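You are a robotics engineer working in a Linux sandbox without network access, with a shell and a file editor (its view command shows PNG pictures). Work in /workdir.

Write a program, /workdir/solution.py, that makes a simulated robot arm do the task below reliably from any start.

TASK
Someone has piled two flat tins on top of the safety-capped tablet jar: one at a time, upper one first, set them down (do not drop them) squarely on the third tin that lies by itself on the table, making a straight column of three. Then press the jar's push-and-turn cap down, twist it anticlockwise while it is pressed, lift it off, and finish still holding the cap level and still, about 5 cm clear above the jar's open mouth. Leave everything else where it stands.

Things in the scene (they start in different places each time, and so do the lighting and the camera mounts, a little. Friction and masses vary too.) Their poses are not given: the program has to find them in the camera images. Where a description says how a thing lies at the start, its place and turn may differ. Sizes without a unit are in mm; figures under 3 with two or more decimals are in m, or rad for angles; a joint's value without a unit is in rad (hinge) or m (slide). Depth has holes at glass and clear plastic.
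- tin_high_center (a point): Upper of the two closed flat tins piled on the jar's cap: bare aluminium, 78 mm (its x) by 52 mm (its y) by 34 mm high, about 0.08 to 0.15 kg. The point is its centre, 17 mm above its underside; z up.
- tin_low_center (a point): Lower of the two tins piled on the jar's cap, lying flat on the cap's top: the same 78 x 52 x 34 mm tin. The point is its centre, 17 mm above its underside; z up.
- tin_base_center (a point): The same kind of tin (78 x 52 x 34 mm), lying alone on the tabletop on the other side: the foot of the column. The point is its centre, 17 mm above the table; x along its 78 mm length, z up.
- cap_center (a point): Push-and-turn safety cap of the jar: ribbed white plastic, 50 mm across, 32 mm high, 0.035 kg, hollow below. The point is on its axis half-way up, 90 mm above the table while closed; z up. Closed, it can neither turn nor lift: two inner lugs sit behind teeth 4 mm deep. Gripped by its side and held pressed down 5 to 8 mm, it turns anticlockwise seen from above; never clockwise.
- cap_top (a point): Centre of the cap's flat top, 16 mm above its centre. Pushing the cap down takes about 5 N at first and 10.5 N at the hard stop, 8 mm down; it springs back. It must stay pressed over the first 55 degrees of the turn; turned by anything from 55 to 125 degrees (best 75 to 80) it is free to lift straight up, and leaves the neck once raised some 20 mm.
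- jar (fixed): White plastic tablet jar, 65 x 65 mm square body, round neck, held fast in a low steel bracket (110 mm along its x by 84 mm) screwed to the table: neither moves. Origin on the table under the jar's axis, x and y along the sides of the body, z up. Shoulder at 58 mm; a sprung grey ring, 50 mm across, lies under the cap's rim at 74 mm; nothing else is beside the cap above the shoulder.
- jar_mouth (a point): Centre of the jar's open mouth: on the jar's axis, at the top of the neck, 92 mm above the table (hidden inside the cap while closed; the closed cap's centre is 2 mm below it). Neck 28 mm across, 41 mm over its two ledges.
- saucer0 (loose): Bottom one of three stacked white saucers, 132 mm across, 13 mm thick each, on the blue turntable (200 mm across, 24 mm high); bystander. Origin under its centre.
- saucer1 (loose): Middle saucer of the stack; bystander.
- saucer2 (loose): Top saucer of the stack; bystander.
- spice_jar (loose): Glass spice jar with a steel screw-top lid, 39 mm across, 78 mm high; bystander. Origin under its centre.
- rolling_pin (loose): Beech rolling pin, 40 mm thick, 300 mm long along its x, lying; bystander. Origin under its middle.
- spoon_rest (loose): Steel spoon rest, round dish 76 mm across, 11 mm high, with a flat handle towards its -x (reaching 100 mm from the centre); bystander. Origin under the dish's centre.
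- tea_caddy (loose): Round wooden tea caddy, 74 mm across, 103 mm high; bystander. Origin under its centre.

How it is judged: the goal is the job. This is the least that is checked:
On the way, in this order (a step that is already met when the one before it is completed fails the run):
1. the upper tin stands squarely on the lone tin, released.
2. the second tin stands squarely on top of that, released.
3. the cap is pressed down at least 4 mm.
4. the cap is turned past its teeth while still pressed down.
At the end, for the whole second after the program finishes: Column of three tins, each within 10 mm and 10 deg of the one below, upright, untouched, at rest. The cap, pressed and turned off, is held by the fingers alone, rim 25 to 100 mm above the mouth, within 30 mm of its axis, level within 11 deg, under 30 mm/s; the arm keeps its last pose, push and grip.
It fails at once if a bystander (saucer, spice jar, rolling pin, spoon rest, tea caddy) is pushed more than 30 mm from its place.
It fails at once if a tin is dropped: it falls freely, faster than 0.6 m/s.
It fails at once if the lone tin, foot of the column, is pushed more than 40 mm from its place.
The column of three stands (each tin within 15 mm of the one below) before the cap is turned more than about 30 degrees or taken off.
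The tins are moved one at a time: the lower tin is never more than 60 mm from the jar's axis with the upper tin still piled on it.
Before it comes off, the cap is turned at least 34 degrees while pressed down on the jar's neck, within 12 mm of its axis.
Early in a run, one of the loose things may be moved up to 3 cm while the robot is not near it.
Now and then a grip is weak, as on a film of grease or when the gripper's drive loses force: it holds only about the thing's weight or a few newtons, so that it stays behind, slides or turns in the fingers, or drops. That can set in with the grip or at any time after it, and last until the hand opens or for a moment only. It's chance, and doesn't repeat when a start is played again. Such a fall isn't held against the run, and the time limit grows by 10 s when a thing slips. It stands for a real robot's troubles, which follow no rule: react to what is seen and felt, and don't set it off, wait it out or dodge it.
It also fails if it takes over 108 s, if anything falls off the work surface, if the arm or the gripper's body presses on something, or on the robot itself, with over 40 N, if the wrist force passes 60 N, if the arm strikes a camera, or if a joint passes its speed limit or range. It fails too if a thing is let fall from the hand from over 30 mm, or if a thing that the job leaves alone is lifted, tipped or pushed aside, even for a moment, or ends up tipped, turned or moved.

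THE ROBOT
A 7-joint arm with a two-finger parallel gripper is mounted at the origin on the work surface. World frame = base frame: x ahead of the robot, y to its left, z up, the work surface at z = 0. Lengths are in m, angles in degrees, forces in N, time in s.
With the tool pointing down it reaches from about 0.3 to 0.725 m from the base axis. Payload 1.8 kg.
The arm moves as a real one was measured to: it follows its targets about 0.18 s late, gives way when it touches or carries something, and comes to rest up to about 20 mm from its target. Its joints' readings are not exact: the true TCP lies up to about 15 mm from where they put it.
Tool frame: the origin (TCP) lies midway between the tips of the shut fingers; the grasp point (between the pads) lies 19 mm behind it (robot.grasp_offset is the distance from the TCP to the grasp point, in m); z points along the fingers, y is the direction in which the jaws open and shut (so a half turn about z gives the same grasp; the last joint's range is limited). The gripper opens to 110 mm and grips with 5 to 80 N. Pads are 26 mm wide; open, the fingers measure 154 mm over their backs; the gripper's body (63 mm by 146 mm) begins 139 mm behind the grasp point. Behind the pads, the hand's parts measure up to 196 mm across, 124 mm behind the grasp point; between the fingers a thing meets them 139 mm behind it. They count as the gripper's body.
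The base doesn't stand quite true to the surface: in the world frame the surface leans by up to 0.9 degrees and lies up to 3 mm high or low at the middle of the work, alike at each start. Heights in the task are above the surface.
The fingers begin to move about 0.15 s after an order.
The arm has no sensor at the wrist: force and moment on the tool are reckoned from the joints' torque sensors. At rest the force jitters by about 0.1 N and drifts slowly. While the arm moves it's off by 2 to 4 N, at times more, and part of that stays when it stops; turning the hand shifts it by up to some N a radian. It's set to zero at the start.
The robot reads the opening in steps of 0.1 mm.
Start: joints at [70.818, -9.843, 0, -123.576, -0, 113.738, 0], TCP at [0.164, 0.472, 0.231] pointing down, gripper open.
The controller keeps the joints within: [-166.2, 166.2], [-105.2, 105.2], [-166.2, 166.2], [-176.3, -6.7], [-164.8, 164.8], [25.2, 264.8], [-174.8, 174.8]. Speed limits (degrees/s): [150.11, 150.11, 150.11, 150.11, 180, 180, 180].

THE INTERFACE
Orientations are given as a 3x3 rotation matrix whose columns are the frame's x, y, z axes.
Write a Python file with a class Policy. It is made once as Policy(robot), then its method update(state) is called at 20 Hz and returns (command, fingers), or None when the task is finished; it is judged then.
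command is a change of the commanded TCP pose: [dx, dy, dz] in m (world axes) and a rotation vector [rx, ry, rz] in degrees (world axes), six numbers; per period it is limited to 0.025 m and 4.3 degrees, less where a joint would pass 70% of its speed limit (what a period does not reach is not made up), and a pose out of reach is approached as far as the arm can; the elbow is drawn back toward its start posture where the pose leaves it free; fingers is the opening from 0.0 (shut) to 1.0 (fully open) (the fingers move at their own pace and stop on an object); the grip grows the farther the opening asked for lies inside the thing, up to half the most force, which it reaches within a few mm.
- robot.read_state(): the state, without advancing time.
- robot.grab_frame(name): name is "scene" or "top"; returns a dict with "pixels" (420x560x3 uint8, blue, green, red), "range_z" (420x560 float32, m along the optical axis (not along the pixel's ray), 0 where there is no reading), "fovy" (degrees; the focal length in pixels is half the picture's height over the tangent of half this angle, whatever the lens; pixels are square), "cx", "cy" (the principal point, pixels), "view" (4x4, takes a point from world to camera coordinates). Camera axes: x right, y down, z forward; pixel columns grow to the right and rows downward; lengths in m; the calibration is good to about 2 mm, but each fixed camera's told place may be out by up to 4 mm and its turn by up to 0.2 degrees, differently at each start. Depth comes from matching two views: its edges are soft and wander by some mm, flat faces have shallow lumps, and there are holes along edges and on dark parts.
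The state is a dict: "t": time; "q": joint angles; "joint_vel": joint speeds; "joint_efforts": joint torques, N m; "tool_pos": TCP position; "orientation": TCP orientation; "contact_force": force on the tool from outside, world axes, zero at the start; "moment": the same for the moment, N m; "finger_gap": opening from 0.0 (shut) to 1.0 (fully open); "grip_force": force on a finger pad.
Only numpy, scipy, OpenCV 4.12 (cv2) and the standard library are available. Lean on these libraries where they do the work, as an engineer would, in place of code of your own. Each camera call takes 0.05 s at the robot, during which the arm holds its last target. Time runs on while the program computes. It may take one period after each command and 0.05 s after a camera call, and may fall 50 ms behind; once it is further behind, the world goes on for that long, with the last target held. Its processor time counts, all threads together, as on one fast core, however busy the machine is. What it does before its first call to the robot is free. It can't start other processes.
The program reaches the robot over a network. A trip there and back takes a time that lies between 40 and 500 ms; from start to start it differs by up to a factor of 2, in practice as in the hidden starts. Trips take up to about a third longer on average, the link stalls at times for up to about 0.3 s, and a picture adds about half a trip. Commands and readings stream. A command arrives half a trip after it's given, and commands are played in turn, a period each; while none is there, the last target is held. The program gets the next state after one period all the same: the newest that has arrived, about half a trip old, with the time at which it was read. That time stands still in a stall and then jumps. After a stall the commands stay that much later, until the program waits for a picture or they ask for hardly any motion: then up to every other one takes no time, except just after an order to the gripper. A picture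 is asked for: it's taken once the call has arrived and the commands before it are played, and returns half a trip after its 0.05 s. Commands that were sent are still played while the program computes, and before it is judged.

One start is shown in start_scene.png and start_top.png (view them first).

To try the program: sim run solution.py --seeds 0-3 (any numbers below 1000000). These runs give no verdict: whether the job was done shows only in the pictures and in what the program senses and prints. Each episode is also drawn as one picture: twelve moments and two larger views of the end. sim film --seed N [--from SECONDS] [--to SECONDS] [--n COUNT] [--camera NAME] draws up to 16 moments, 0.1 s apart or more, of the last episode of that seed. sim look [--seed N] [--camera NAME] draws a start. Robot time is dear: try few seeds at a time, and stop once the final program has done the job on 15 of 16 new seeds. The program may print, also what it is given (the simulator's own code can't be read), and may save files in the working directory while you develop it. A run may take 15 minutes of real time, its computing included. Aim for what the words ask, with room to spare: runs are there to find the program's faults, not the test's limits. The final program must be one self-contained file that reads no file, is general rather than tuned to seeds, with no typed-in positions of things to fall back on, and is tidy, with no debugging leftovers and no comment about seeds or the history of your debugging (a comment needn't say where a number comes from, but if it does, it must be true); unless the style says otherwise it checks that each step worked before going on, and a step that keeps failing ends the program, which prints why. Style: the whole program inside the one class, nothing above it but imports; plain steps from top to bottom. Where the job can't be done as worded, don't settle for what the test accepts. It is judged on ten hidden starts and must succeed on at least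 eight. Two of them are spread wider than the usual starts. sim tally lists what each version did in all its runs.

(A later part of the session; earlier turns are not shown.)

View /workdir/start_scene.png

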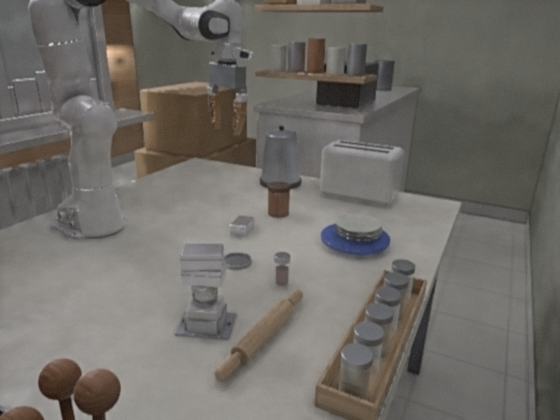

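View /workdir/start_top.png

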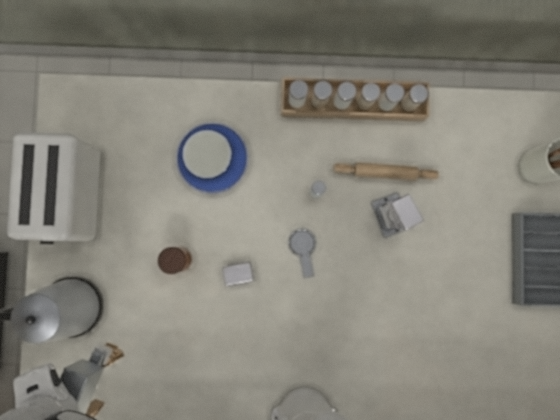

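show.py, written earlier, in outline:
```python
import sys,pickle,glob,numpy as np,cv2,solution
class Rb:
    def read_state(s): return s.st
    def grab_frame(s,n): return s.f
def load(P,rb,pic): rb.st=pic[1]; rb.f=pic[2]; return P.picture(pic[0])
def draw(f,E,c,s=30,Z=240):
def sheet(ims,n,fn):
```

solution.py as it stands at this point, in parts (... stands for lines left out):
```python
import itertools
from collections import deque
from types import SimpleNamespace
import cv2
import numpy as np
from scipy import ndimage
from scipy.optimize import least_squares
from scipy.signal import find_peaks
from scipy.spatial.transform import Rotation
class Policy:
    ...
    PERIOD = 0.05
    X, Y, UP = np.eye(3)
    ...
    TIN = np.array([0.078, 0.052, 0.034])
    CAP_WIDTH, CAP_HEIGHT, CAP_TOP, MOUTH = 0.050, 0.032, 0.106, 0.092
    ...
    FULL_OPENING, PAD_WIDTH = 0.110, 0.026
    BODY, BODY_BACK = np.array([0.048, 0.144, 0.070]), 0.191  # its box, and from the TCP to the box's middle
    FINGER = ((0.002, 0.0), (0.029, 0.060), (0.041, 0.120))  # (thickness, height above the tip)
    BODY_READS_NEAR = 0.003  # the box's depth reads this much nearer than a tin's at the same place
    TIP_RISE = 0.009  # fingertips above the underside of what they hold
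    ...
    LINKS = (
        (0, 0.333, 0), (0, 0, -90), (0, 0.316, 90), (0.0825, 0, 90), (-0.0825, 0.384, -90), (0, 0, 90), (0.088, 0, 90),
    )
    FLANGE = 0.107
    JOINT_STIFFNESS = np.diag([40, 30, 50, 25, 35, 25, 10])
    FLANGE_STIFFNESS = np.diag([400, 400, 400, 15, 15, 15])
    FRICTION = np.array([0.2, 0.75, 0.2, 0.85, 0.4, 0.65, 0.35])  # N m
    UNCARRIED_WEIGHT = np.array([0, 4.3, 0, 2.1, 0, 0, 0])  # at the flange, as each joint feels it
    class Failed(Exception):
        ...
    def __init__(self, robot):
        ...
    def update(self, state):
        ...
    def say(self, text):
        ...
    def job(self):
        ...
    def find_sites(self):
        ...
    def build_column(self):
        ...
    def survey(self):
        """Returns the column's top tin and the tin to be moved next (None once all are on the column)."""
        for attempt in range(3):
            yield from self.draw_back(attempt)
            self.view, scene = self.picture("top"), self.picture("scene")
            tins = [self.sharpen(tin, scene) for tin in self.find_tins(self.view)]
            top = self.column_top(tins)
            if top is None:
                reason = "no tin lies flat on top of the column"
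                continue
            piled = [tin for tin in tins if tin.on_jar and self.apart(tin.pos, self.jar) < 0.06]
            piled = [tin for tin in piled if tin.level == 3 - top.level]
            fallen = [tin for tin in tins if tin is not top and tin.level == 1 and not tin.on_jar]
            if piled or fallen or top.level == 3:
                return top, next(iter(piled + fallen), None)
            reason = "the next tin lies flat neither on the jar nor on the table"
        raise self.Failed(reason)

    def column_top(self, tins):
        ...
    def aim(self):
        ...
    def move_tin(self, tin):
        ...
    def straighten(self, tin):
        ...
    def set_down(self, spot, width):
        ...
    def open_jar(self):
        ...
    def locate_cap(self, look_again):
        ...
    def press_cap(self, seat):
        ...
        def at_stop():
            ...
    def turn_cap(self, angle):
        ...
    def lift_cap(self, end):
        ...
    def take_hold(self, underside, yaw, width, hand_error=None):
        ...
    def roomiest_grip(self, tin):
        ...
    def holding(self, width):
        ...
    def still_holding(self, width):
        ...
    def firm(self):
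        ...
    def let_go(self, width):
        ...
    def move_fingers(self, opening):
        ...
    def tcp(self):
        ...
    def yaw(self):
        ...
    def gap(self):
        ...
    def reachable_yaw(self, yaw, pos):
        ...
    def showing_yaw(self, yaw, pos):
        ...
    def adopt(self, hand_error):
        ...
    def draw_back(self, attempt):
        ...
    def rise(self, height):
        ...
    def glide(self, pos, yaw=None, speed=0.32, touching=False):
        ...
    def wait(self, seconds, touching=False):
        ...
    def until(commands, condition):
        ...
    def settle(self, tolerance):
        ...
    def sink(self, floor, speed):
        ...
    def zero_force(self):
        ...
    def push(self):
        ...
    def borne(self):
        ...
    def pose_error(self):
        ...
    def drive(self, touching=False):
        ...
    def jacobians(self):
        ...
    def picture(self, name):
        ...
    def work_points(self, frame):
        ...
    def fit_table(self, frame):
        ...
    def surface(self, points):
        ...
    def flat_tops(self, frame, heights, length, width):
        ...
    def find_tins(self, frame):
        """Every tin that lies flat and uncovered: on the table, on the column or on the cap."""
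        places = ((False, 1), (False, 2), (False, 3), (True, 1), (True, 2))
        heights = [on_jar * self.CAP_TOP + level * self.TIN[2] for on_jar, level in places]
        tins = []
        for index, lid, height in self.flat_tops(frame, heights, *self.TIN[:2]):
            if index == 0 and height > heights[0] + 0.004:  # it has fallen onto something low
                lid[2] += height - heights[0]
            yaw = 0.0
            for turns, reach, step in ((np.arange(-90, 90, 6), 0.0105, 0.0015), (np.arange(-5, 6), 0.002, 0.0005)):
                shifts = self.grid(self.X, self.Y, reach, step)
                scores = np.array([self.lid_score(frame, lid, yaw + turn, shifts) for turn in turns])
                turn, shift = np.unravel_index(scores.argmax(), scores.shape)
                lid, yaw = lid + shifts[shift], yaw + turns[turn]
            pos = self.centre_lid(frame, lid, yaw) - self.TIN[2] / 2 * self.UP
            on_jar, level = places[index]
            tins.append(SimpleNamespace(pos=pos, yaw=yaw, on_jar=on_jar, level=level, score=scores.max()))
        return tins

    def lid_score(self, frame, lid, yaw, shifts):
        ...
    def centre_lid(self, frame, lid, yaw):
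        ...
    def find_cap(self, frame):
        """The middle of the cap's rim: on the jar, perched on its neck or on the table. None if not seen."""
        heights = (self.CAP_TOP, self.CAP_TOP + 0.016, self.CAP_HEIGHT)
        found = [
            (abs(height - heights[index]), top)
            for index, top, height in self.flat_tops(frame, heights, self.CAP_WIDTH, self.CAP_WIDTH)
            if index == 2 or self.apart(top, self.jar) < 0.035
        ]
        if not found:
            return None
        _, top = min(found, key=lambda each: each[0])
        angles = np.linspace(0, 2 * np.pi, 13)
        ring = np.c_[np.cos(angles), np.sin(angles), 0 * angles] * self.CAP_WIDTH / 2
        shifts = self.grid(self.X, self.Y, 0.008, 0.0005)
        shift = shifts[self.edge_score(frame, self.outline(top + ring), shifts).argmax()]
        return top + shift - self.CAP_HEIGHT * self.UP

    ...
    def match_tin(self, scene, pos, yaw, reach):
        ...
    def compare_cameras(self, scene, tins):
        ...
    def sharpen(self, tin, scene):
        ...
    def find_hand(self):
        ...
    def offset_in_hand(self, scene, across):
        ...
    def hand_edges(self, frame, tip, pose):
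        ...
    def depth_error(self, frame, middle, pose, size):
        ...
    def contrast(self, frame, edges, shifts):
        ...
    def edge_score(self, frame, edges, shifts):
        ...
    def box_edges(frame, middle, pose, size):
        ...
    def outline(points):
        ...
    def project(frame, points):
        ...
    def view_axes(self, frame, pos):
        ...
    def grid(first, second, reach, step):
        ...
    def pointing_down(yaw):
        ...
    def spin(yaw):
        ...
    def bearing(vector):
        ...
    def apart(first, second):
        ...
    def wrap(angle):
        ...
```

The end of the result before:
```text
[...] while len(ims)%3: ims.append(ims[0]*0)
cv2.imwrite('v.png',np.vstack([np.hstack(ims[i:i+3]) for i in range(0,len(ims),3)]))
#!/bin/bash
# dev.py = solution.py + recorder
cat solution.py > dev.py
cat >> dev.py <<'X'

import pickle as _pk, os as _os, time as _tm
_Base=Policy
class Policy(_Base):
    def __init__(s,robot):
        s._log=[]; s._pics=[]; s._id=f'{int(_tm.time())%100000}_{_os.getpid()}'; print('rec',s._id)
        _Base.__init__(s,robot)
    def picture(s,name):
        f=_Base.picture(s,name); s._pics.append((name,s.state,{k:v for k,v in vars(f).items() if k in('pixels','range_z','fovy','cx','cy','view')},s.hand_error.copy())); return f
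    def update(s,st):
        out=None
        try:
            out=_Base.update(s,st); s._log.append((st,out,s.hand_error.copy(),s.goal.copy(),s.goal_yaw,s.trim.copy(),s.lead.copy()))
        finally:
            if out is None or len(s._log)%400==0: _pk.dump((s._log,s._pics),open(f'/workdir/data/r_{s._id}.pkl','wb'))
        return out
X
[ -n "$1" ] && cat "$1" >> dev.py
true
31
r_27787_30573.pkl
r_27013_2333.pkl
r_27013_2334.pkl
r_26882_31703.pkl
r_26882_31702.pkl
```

```bash
cd /workdir && sed -n 266,570p solution.py
```

```text
    def press_cap(self, seat):
        """Pushes the cap down onto its stop. True if it went down as far as a cap should."""
        self.goal = seat.copy()

        def at_stop():
            return self.push() > (11.5 if seat[2] - self.tcp()[2] > 0.006 else 20)

        felt = yield from self.until(self.sink(seat[2] - 0.012, 0.018), at_stop)
        yield from self.wait(0.4, touching=True)
        sunk = seat[2] - self.tcp()[2]
        pressed = felt and 0.005 < sunk < 0.013 and self.firm()
        self.say(f"{'cap pressed' if pressed else 'the press failed'}: the hand sank {sunk * 1e3:.1f} mm")
        return pressed

    def turn_cap(self, angle):
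        """Turns the pressed cap anticlockwise. True if grip and press lasted through the turn."""
        start_yaw, start_height = self.yaw(), self.tcp()[2]
        yield from self.glide(self.goal, self.goal_yaw + angle, touching=True)
        yield from self.wait(0.6, touching=True)
        turn = self.yaw() - start_yaw
        sound = self.firm() and abs(self.tcp()[2] - start_height) < 0.004 and turn > angle - 10
        self.say(f"cap turned {turn:.0f} deg" if sound else "the grip gave way in the turn")
        return sound

    def lift_cap(self, end):
        """Draws the cap off and holds it still at end. Returns "held", "locked" or "slipped"."""
        seat = self.tcp()
        self.goal = np.r_[seat[:2], self.goal[2]]
        lift = itertools.chain(
            self.glide(np.r_[seat[:2], end[2]], speed=0.05, touching=True),
            self.glide(end, speed=0.15) if self.apart(seat, end) > 0.008 else (),
            self.settle(0.003),
            self.wait(0.5),
        )
        if not (yield from self.until(lift, lambda: self.push() < -9 or not self.firm())):
            return "held"
        locked = self.firm()
        self.goal = np.r_[self.goal[:2], self.tcp()[2]]
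        yield from self.wait(0.6, touching=True)
        if locked:
            self.say("the cap is still locked")
            return "locked"
        if self.still_holding(self.CAP_WIDTH):
            self.say("the grip is weak: putting the cap back")
            yield from self.glide(np.r_[seat[:2], self.goal[2]], speed=0.15)
            yield from self.glide(np.r_[seat[:2], min(self.goal[2], seat[2] + 0.035)], speed=0.08)
            yield from self.settle(0.001)
            self.zero_force()
            yield from self.until(self.sink(seat[2], 0.025), lambda: self.borne() or not self.holding(self.CAP_WIDTH))
        return "slipped"

    # ------------------------------------------------------------------ gripping

    def take_hold(self, underside, yaw, width, hand_error=None):
        """Comes down over a thing and grips it across its width. True if the grip is sound."""
        grip = underside + self.TIP_RISE * self.UP
        above, yaw = grip + 0.055 * self.UP, self.reachable_yaw(yaw, grip)
        self.opening = min(width + 0.032, self.FULL_OPENING)
        arrival_yaw = self.showing_yaw(yaw, grip) if hand_error is None else yaw
        yield from self.glide(np.r_[grip[:2], max(above[2], self.lookout[2] - 0.055)], arrival_yaw)
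        yield from self.glide(above)
        if hand_error is None:
            yield from self.find_hand()
        else:
            self.adopt(hand_error)
        yield from self.glide(grip + 0.04 * self.UP, yaw)
        yield from self.wait(0.15)
        self.zero_force()
        descent = itertools.chain(self.glide(grip, speed=0.08), self.settle(0.0015))
        if (yield from self.until(descent, lambda: self.push() > 7)):
            self.say("a finger has met something on the way down")
            self.goal = self.tcp()
            return False
        self.zero_force()
        for _ in range(3):
            yield from self.move_fingers(width - 0.015)
            if self.holding(width) and self.firm():
                return True
            self.say(f"poor grip: {self.gap() * 1e3:.0f} mm, {self.state['grip_force']:.0f} N")
            yield from self.let_go(width)
        return False

    def roomiest_grip(self, tin):
        """For a fallen tin: (turn from its length, width) of the grip that keeps the hand clear of other things."""
        points, usable = self.work_points(self.view)
        for across, width, length in ((0, self.TIN[1], self.TIN[0]), (90, self.TIN[0], self.TIN[1])):
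            x, y, z = ((points[usable] - tin.pos) @ self.spin(tin.yaw + across)).T
            x, y, z = np.abs(x), np.abs(y), z + self.TIN[2] / 2 - self.TIP_RISE
            thickness = np.interp(z, *np.transpose(self.FINGER)[::-1])
            in_the_way = (z > 0.004) & (x < self.PAD_WIDTH / 2 + 0.006) & (y < width / 2 + 0.02 + thickness)
            own = (x < length / 2 + 0.008) & (y < width / 2 + 0.008)
            if np.count_nonzero(in_the_way & ~own) < 8:
                return across, width
        raise self.Failed("a fallen tin lies too close to other things to be gripped")

    def holding(self, width):
        return abs(self.gap() - width) < 0.008

    def still_holding(self, width):
        if not self.holding(width):
            self.say("it has slipped out of the fingers")
        return self.holding(width)

    def firm(self):
        return self.state["grip_force"] > 25

    def let_go(self, width):
        self.goal = np.r_[self.goal[:2], self.tcp()[2]]
        yield from self.move_fingers(min(width + 0.028, self.FULL_OPENING))

    def move_fingers(self, opening):
        """Moves the fingers gently, and waits until they have stopped."""
        count = int(abs(opening - self.opening) / 0.005) + 1
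        for self.opening in np.linspace(self.opening, opening, count + 1)[1:]:
            yield self.drive(touching=True)
        earliest = self.state["t"] + 0.55
        yield from self.wait(0.55, touching=True)
        for _ in range(12):
            before = self.state
            yield self.drive(touching=True)
            stopped = abs(self.state["finger_gap"] - before["finger_gap"]) < 0.003
            if stopped and self.state["t"] > max(earliest, before["t"]):
                return

    # ------------------------------------------------------------------ moving

    def tcp(self):
        return self.state["tool_pos"] + self.hand_error

    def yaw(self):
        return self.bearing(self.state["orientation"][:, 0])

    def gap(self):
        return self.state["finger_gap"] * self.FULL_OPENING

    def reachable_yaw(self, yaw, pos):
        """Of the two equal grips at this yaw, the nearer one that suits the last joint."""
        straight = self.bearing(pos)
        options = [straight + self.wrap(yaw - straight) + half for half in (-180, 0, 180)]
        options = [option for option in options if abs(option - straight) < 105]
        return min(options, key=lambda option: abs(option - self.goal_yaw))

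    def showing_yaw(self, yaw, pos):
        """The nearest yaw at which the scene camera sees the hand cornerwise."""
        from_face_on = self.wrap(yaw - self.bearing(pos - self.scene_eye))
        return yaw - from_face_on + np.copysign(45, from_face_on)

    def adopt(self, hand_error):
        """Takes up a new hand_error without moving the arm."""
        self.goal, self.hand_error = self.goal + hand_error - self.hand_error, hand_error.copy()

    def draw_back(self, attempt):
        """Takes the arm out of the top camera's view; on later attempts to one side or the other."""
        lookout = self.spin((0, 25, -25)[attempt % 3]) @ self.lookout
        yield from self.rise(max(self.goal[2], lookout[2] - 0.03))
        yield from self.glide(lookout, self.goal_yaw + self.bearing(lookout) - self.bearing(self.goal))
        yield from self.wait(0.1)

    def rise(self, height):
        yield from self.glide(np.r_[self.goal[:2], height], speed=0.18)

    def glide(self, pos, yaw=None, speed=0.32, touching=False):
        """Moves the goal smoothly along a straight line."""
        start, start_yaw = self.goal, self.goal_yaw
        turn = 0.0 if yaw is None else yaw - start_yaw
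        wrist_turn = turn - (self.bearing(pos) - self.bearing(start))
        distance = np.linalg.norm(pos - start)
        seconds = max(distance / speed + min(0.35, 25 * distance), abs(turn) / 50, abs(wrist_turn) / 55)
        count = int(seconds / self.PERIOD) + 1
        for share in (1 - np.cos(np.linspace(0, np.pi, count + 1)[1:])) / 2:
            self.goal, self.goal_yaw = start + share * (pos - start), start_yaw + share * turn
            yield self.drive(touching)

    def wait(self, seconds, touching=False):
        for _ in range(round(seconds / self.PERIOD)):
            yield self.drive(touching)

    @staticmethod
    def until(commands, condition):
        """Plays commands; breaks off and returns True as soon as the condition holds."""
        for command in commands:
            yield command
            if condition():
                return True
        return False

    def settle(self, tolerance):
        for _ in range(40):
            error = np.abs(self.pose_error())
            if error[:2].max() < tolerance and error[2] < 2 * tolerance and error[3:].max() < 1.0:
                return
            yield self.drive()

    def sink(self, floor, speed):
        """Lowers the goal steadily until the hand is at the floor height, or is plainly held up."""
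        while self.tcp()[2] > floor and self.goal[2] > floor - 0.04:
            self.goal = self.goal - speed * self.PERIOD * self.UP
            yield self.drive(touching=True)

    def zero_force(self):
        self.free_force = self.state["contact_force"][2]

    def push(self):
        """How hard the hand pushes down on something."""
        return self.state["contact_force"][2] - self.free_force

    def borne(self):
        """True if a sinking hand is held up: it feels a force and has fallen behind its goal."""
        return self.push() > 2.5 and self.tcp()[2] - self.goal[2] > 0.0105

    def pose_error(self):
        turn = self.pointing_down(self.goal_yaw) * Rotation.from_matrix(self.state["orientation"]).inv()
        return np.r_[self.goal - self.tcp(), turn.as_rotvec(degrees=True)]

    def drive(self, touching=False):
        """One period's command: the goal, led by as much as friction and weight hold the arm back."""
        error = self.pose_error()
        at_tool, at_flange = self.jacobians()
        in_degrees = np.repeat([1, np.degrees(1)], 3)
        joint_rates = np.linalg.pinv(at_tool) / in_degrees
        headings = np.clip(np.degrees(joint_rates @ error) / 0.15, -1, 1)
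        torque = self.FRICTION * headings + self.UNCARRIED_WEIGHT * at_flange[2]
        stiffness = self.JOINT_STIFFNESS + at_flange.T @ self.FLANGE_STIFFNESS @ at_flange
        self.lead += 0.4 * (at_tool @ np.linalg.solve(stiffness, torque) * in_degrees - self.lead)

        # What the model misses is trimmed away, but only where the arm has had time to arrive.
        target = self.goal - self.hand_error
        self.recent_goals.append(np.r_[target, self.goal_yaw / 1000])
        moved = np.ptp(self.recent_goals, axis=0) > 0.0015
        if not touching and not moved[[0, 1, 3]].any() and len(self.recent_goals) == self.recent_goals.maxlen:
            limit = np.array([0.008, 0.008, 0 if moved[2] else 0.004, 2, 2, 2])
            self.trim += self.PERIOD * np.clip(error, -limit, limit)

        offset = self.lead + self.trim
        turn = Rotation.from_rotvec(offset[3:], degrees=True) * self.pointing_down(self.goal_yaw) * self.sent_turn.inv()
        command = np.r_[target + offset[:3] - self.sent_pos, turn.as_rotvec(degrees=True)]
        joint_step = np.degrees(np.abs(joint_rates @ command)).max()
        command /= max(1, np.linalg.norm(command[:3]) / 0.024, np.linalg.norm(command[3:]) / 4.2, joint_step / 4.6)
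        self.sent_pos = self.sent_pos + command[:3]
        self.sent_turn = Rotation.from_rotvec(command[3:], degrees=True) * self.sent_turn
        return command

    def jacobians(self):
        """Twist of the TCP and of the flange per radian of each joint."""
        place, turn, places, axes = np.zeros(3), np.eye(3), [], []
        for (a, d, alpha), angle in zip(self.LINKS, self.state["q"]):
            place = place + a * turn[:, 0]
            turn = turn @ Rotation.from_euler("XZ", [alpha, angle], degrees=True).as_matrix()
            place = place + d * turn[:, 2]
            places.append(place)
            axes.append(turn[:, 2])
        points = self.state["tool_pos"], place + self.FLANGE * turn[:, 2]
        return [np.c_[np.cross(axes, point - places), axes].T for point in points]

    # ------------------------------------------------------------------ seeing from above

    def picture(self, name):
        frame = SimpleNamespace(**self.robot.grab_frame(name))
        self.state = self.robot.read_state()
        frame.focal = frame.range_z.shape[0] / 2 / np.tan(np.radians(frame.fovy / 2))
        frame.eye = np.linalg.inv(frame.view)[:3, 3]
        smooth = cv2.GaussianBlur(frame.pixels.astype(np.float32), (0, 0), 0.6)
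        frame.grey = cv2.cvtColor(smooth, cv2.COLOR_BGR2GRAY)
        frame.slopes = [cv2.Sobel(smooth, -1, *order, scale=1 / 8) for order in ((1, 0), (0, 1))]
        return frame

    def work_points(self, frame):
        """The world point of each pixel, and which of them are readings within the arm's reach."""
        depth = cv2.medianBlur(frame.range_z, 3)
        rows, columns = np.indices(depth.shape)
        rays = np.dstack([columns - frame.cx, rows - frame.cy, np.full(depth.shape, frame.focal)])
        points = (rays * (depth / frame.focal)[..., None]) @ frame.view[:3, :3] + frame.eye
        radius = np.hypot(points[..., 0], points[..., 1])
        return points, (depth > 0) & (radius > 0.22) & (radius < 0.8) & (points[..., 0] > 0.1)

    def fit_table(self, frame):
        points, usable = self.work_points(frame)
        points = points[usable][::7]
        terms = np.c_[points[:, :2], np.ones(len(points))]
        plane = np.zeros(3)
        for band in (0.025, 0.012, 0.007):
            flat = np.abs(points[:, 2] - terms @ plane) < band
            plane = np.linalg.lstsq(terms[flat], points[flat, 2], rcond=None)[0]
        return plane

    def surface(self, points):
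        return points[..., :2] @ self.table[:2] + self.table[2]

    def flat_tops(self, frame, heights, length, width):
        """Yields (index of the height, middle, height as read) for each flat, colourless patch of this size."""
        points, usable = self.work_points(frame)
        above = points[..., 2] - self.surface(points)
        tint = cv2.blur(frame.pixels, (3, 3)) / frame.pixels[usable & (above < 0.01)].mean(0)
        usable &= np.ptp(tint, axis=2) < 0.13 * tint.max(axis=2)
        for index, height in enumerate(heights):
            layer = usable & (np.abs(above - height) < 0.014)
            labels, _ = ndimage.label(ndimage.binary_opening(layer, np.ones((4, 4))))
            for label, window in enumerate(ndimage.find_objects(labels), 1):
                patch = labels[window] == label
                middle, sides, _ = cv2.minAreaRect(points[window][patch][:, :2].astype(np.float32))
                readings = above[window][patch]
                fits = abs(max(sides) - length) < 0.02 and abs(min(sides) - width) < 0.018
                if fits and readings.std() < 0.007 and np.hypot(*middle) < 0.755:
                    yield index, np.r_[middle, self.surface(np.array(middle)) + height], np.median(readings)
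```

```bash
cd /workdir && cp solution.py v12.py && python3 - <<'E'
s=open('solution.py').read()
s=s.replace('''        """Yields (index of the height, middle, height as read) for each flat, colourless patch of this size."""''','''        """Yields (index of the height, middle, yaw, height as read) for each flat, colourless patch of this size."""''')
s=s.replace('''                middle, sides, _ = cv2.minAreaRect(points[window][patch][:, :2].astype(np.float32))
''','''                spots = points[window][patch][:, :2].astype(np.float32)
                middle, sides, _ = cv2.minAreaRect(spots)
''')
s=s.replace('''                    yield index, np.r_[middle, self.surface(np.array(middle)) + height], np.median(readings)
''','''                    yaw = self.bearing(np.linalg.eigh(np.cov(spots.T))[1][:, -1])
                    yield index, np.r_[middle, self.surface(np.array(middle)) + height], yaw, np.median(readings)
''')
s=s.replace("for index, lid, height in self.flat_tops(frame, heights, *self.TIN[:2]):","for index, lid, yaw, height in self.flat_tops(frame, heights, *self.TIN[:2]):")
s=s.replace('''            yaw = 0.0
            for turns, reach, step in ((np.arange(-90, 90, 6), 0.0105, 0.0015),''','''            for turns, reach, step in ((np.arange(-24, 25, 4), 0.0105, 0.0015),''')
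s=s.replace("for index, top, height in self.flat_tops(","for index, top, _, height in self.flat_tops(")
open('solution.py','w').write(s)
E
cat > cmp.py <<'E'
from show import *
import v12
R=[];ims=[]
for p in sorted(glob.glob('data/r_*.pkl')):
    try: log,pics,rb,P=replay(p)
    except Exception as e: print(p,repr(e)); continue
    O=v12.Policy(rb); O.table=P.table
    for x in pics:
        if x[0]!='top': continue
        f=load(P,rb,x)
        places = ((False, 1), (False, 2), (False, 3), (True, 1), (True, 2))
        hs=[o*P.CAP_TOP+l*P.TIN[2] for o,l in places]
        for d,n,o in zip(P.flat_tops(f,hs,*P.TIN[:2]),P.find_tins(f),O.find_tins(f)):
            r=(P.wrap(d[2]-n.yaw),P.apart(d[1],n.pos)*1e3,P.wrap(n.yaw-o.yaw),P.apart(n.pos,o.pos)*1e3,n.score,o.score)
            R.append(r)
            if abs(r[0])>10 or r[1]>7 or abs(r[2])>3 or r[3]>2:
                print(p,round(x[1]['t'],1),round(x[1]['grip_force']),d[0],np.round(r,1))
                ims+=[draw(f,P.box_edges(f,n.pos,P.spin(n.yaw),P.TIN),n.pos,28,260),draw(f,[],n.pos,28,260)]
R=np.array(R);print(len(R));print(np.percentile(abs(R),[50,90,99,100],axis=0).round(1))
sheet(ims[:36],6,'v.png')
E
python3 cmp.py
```

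```text
data/r_24581_6234.pkl 55.8 0 2 [12.   3.  -0.6  0.   4.1  4.1]
data/r_25319_9724.pkl 20.0 0 3 [-12.    6.6   0.7   0.2   2.8   2.8]
data/r_26248_19594.pkl 30.6 40 1 [-16.    3.4   0.5   0.1   2.8   2.8]
data/r_26248_19594.pkl 39.4 0 2 [-11.    1.5  -0.7   0.1   2.8   2.8]
data/r_26248_19595.pkl 0.3 0 4 [-14.    4.3  -0.2   0.    3.9   3.9]
data/r_26425_26204.pkl 45.1 40 1 [-12.    2.5  -0.1   0.    3.4   3.4]
data/r_26518_27851.pkl 3.4 0 0 [11.   4.4  0.1  0.3  2.9  2.9]
data/r_26518_27851.pkl 24.4 0 1 [14.   4.1  0.3  0.1  2.9  2.9]
data/r_26518_27851.pkl 32.9 40 1 [12.   2.6 -0.5  0.2  2.9  2.9]
data/r_26518_27851.pkl 102.9 0 2 [-4.   1.7  3.7  0.3  3.3  3.2]
data/r_26695_29476.pkl 35.5 40 3 [-13.    3.9   1.    0.2   2.9   2.9]
data/r_26882_31702.pkl 0.2 0 4 [12.   1.2  0.6  0.   2.9  2.9]
data/r_26882_31702.pkl 3.1 0 4 [ 6.   3.6 -4.6  2.2  2.5  2.5]
data/r_27013_2333.pkl 3.4 0 4 [14.   5.3 -0.4  0.2  3.   3. ]
data/r_27013_2333.pkl 37.3 40 3 [19.   2.7  0.1  0.   2.9  2.9]
data/r_27013_2333.pkl 47.3 0 3 [18.   4.  -1.   0.1  2.9  2.9]
data/r_27013_2334.pkl 16.4 0 0 [-8.   2.5  2.2  2.1  2.7  2.7]
data/r_27013_2334.pkl 16.4 0 0 [11.   2.1 -0.2  0.   3.3  3.3]
data/r_27013_2334.pkl 44.2 40 0 [  6.    8.9 -53.8  22.2   0.5   1.6]
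data/r_27013_2334.pkl 55.1 0 2 [-11.    1.5   0.5   0.    3.    3. ]
data/r_27787_30573.pkl 19.3 0 3 [ -9.    2.6 -84.3  14.8   2.5   2.9]
260
[[ 4.   2.9  0.3  0.   3.1  3.1]
 [ 9.   4.9  0.8  0.2  3.8  3.8]
 [14.8  6.5  4.1  2.2  5.1  5.1]
 [19.   8.9 84.3 22.2  5.4  5.4]]
```

View /workdir/v.png

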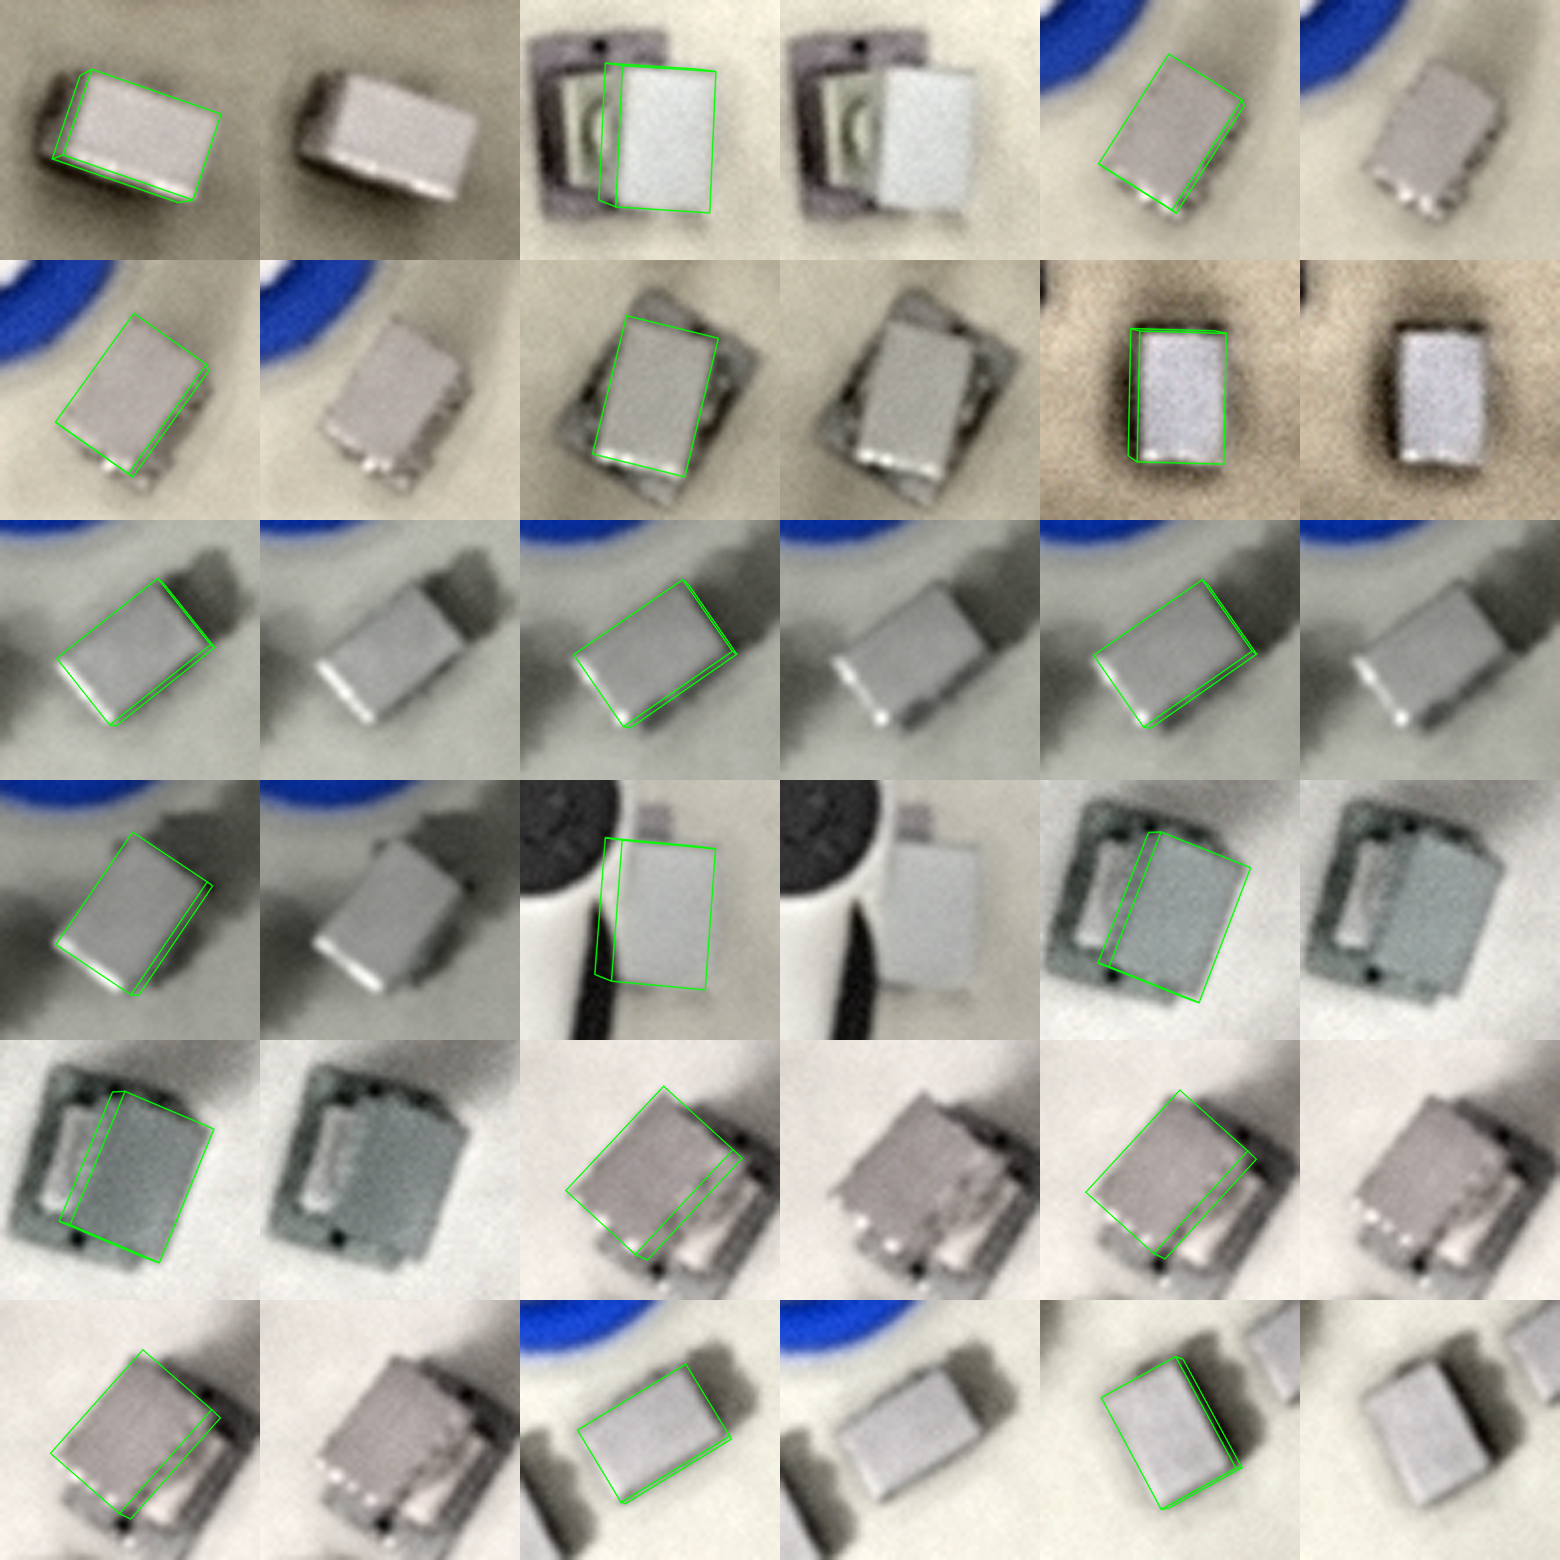

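```bash
cd /workdir && sed -i 's/np.arange(-24, 25, 4)/np.arange(-32, 33, 4)/' solution.py && sed -i 's/if abs(r\[0\])>10 or r\[1\]>7 or abs(r\[2\])>3 or r\[3\]>2:/if r[1]>7 or abs(r[2])>3 or r[3]>3 or r[4]<2.3:/' cmp.py && python3 cmp.py
```

View /workdir/v.png

```text
data/r_25318_9725.pkl 0.4 0 0 [ 2.   1.9 -0.3  0.   2.1  2.1]
data/r_26035_13702.pkl 0.4 0 0 [ 2.   1.9 -0.3  0.   2.1  2.1]
data/r_26518_27851.pkl 102.9 0 2 [-4.   1.7  3.7  0.3  3.3  3.2]
data/r_26882_31702.pkl 3.1 0 4 [ 6.   3.6 -4.6  2.2  2.5  2.5]
data/r_26882_31703.pkl 20.8 0 3 [ 8.   2.1 -0.1  0.1  2.1  2.1]
data/r_27013_2333.pkl 66.5 0 2 [6.  2.8 1.2 0.2 2.  2. ]
data/r_27013_2334.pkl 26.4 40 0 [ 0.   3.7 -0.1  1.4  2.   2. ]
data/r_27013_2334.pkl 44.2 40 0 [-37.   14.6 -10.8   1.3   1.    1.6]
data/r_27787_30573.pkl 19.3 0 3 [ -9.    2.6 -84.3  14.8   2.5   2.9]
260
[[ 4.   2.9  0.3  0.   3.1  3.1]
 [ 9.   4.9  0.8  0.2  3.8  3.8]
 [16.8  6.5  4.1  1.7  5.1  5.1]
 [37.  14.6 84.3 14.8  5.4  5.4]]
```

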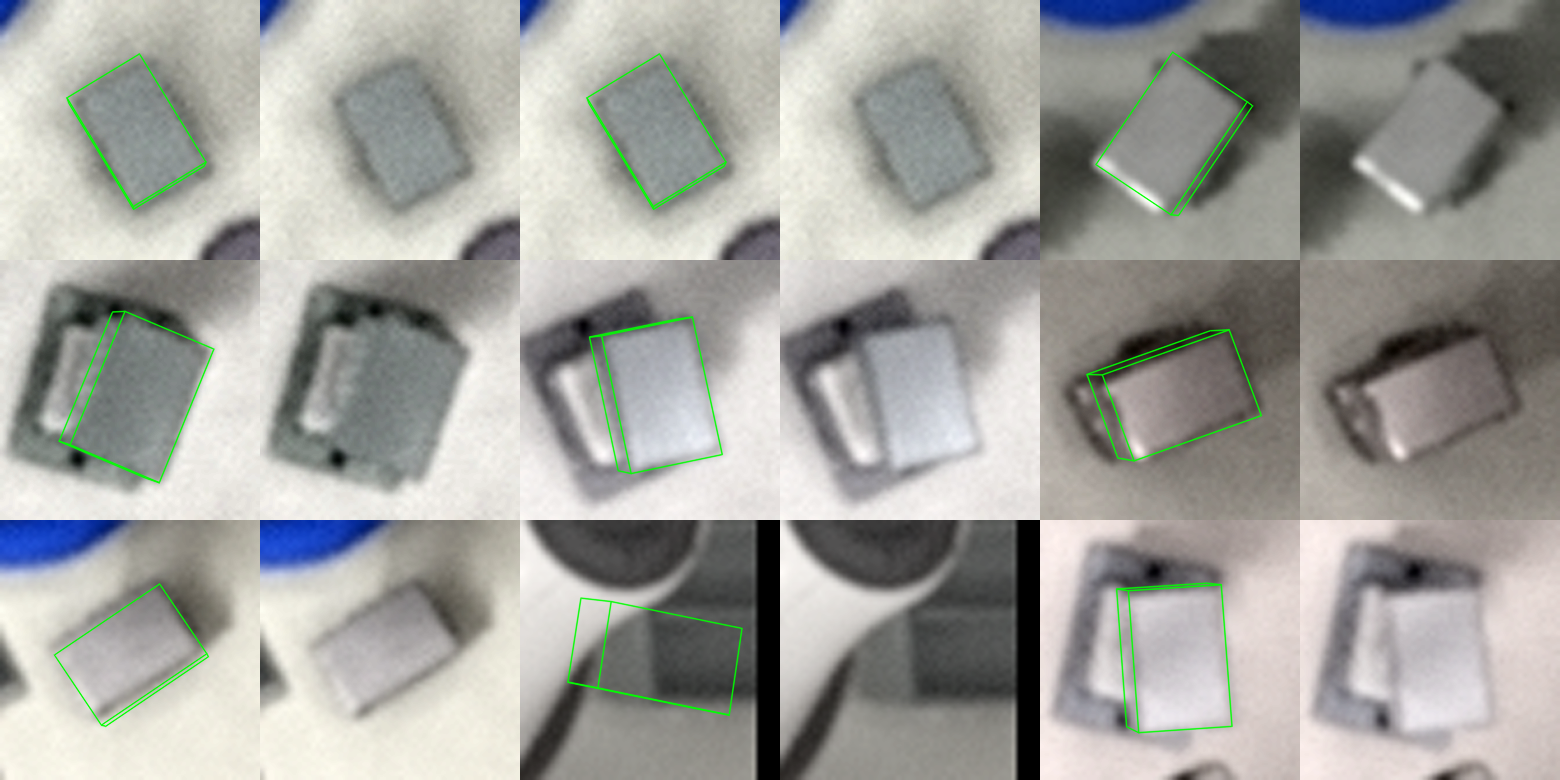

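```bash
cd /workdir && python3 - <<'E'
s=open('solution.py').read()
s=s.replace("return top, next(iter(piled + fallen), None)","return top, max(piled or fallen, key=lambda tin: tin.score, default=None)")
open('solution.py','w').write(s)
E
awk 'length>120' solution.py; diff v12.py solution.py; sim run solution.py --seeds 109
```

```text
151c151
<                 return top, next(iter(piled + fallen), None)
---
>                 return top, max(piled or fallen, key=lambda tin: tin.score, default=None)
555c555
<         """Yields (index of the height, middle, height as read) for each flat, colourless patch of this size."""
---
>         """Yields (index of the height, middle, yaw, height as read) for each flat, colourless patch of this size."""
565c565,566
<                 middle, sides, _ = cv2.minAreaRect(points[window][patch][:, :2].astype(np.float32))
---
>                 spots = points[window][patch][:, :2].astype(np.float32)
>                 middle, sides, _ = cv2.minAreaRect(spots)
569c570,571
<                     yield index, np.r_[middle, self.surface(np.array(middle)) + height], np.median(readings)
---
>                     yaw = self.bearing(np.linalg.eigh(np.cov(spots.T))[1][:, -1])
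>                     yield index, np.r_[middle, self.surface(np.array(middle)) + height], yaw, np.median(readings)
576c578
<         for index, lid, height in self.flat_tops(frame, heights, *self.TIN[:2]):
---
>         for index, lid, yaw, height in self.flat_tops(frame, heights, *self.TIN[:2]):
579,580c581
<             yaw = 0.0
<             for turns, reach, step in ((np.arange(-90, 90, 6), 0.0105, 0.0015), (np.arange(-5, 6), 0.002, 0.0005)):
---
>             for turns, reach, step in ((np.arange(-32, 33, 4), 0.0105, 0.0015), (np.arange(-5, 6), 0.002, 0.0005)):
619c620
<             for index, top, height in self.flat_tops(frame, heights, self.CAP_WIDTH, self.CAP_WIDTH)
---
>             for index, top, _, height in self.flat_tops(frame, heights, self.CAP_WIDTH, self.CAP_WIDTH)
seed 109: ran (51.79 s, 1.68 s of it while the program computed)
  peaks (forces smoothed over 0.04 s; joint_speed as a share of its limit): {'wrist_N': 26.06, 'joint_speed': 0.42}
  printed:
     19.7 s  tin 2 is 3.2 mm and 1 deg off the one below
     36.2 s  tin 3 is 0.5 mm and 1 deg off the one below
     45.0 s  cap pressed: the hand sank 8.4 mm
     47.2 s  cap turned 79 deg
     50.2 s  done: the column stands and the cap is held above the jar
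seed 109 drawn, picture: /workdir/pics/film_47_109.png
1 run
```

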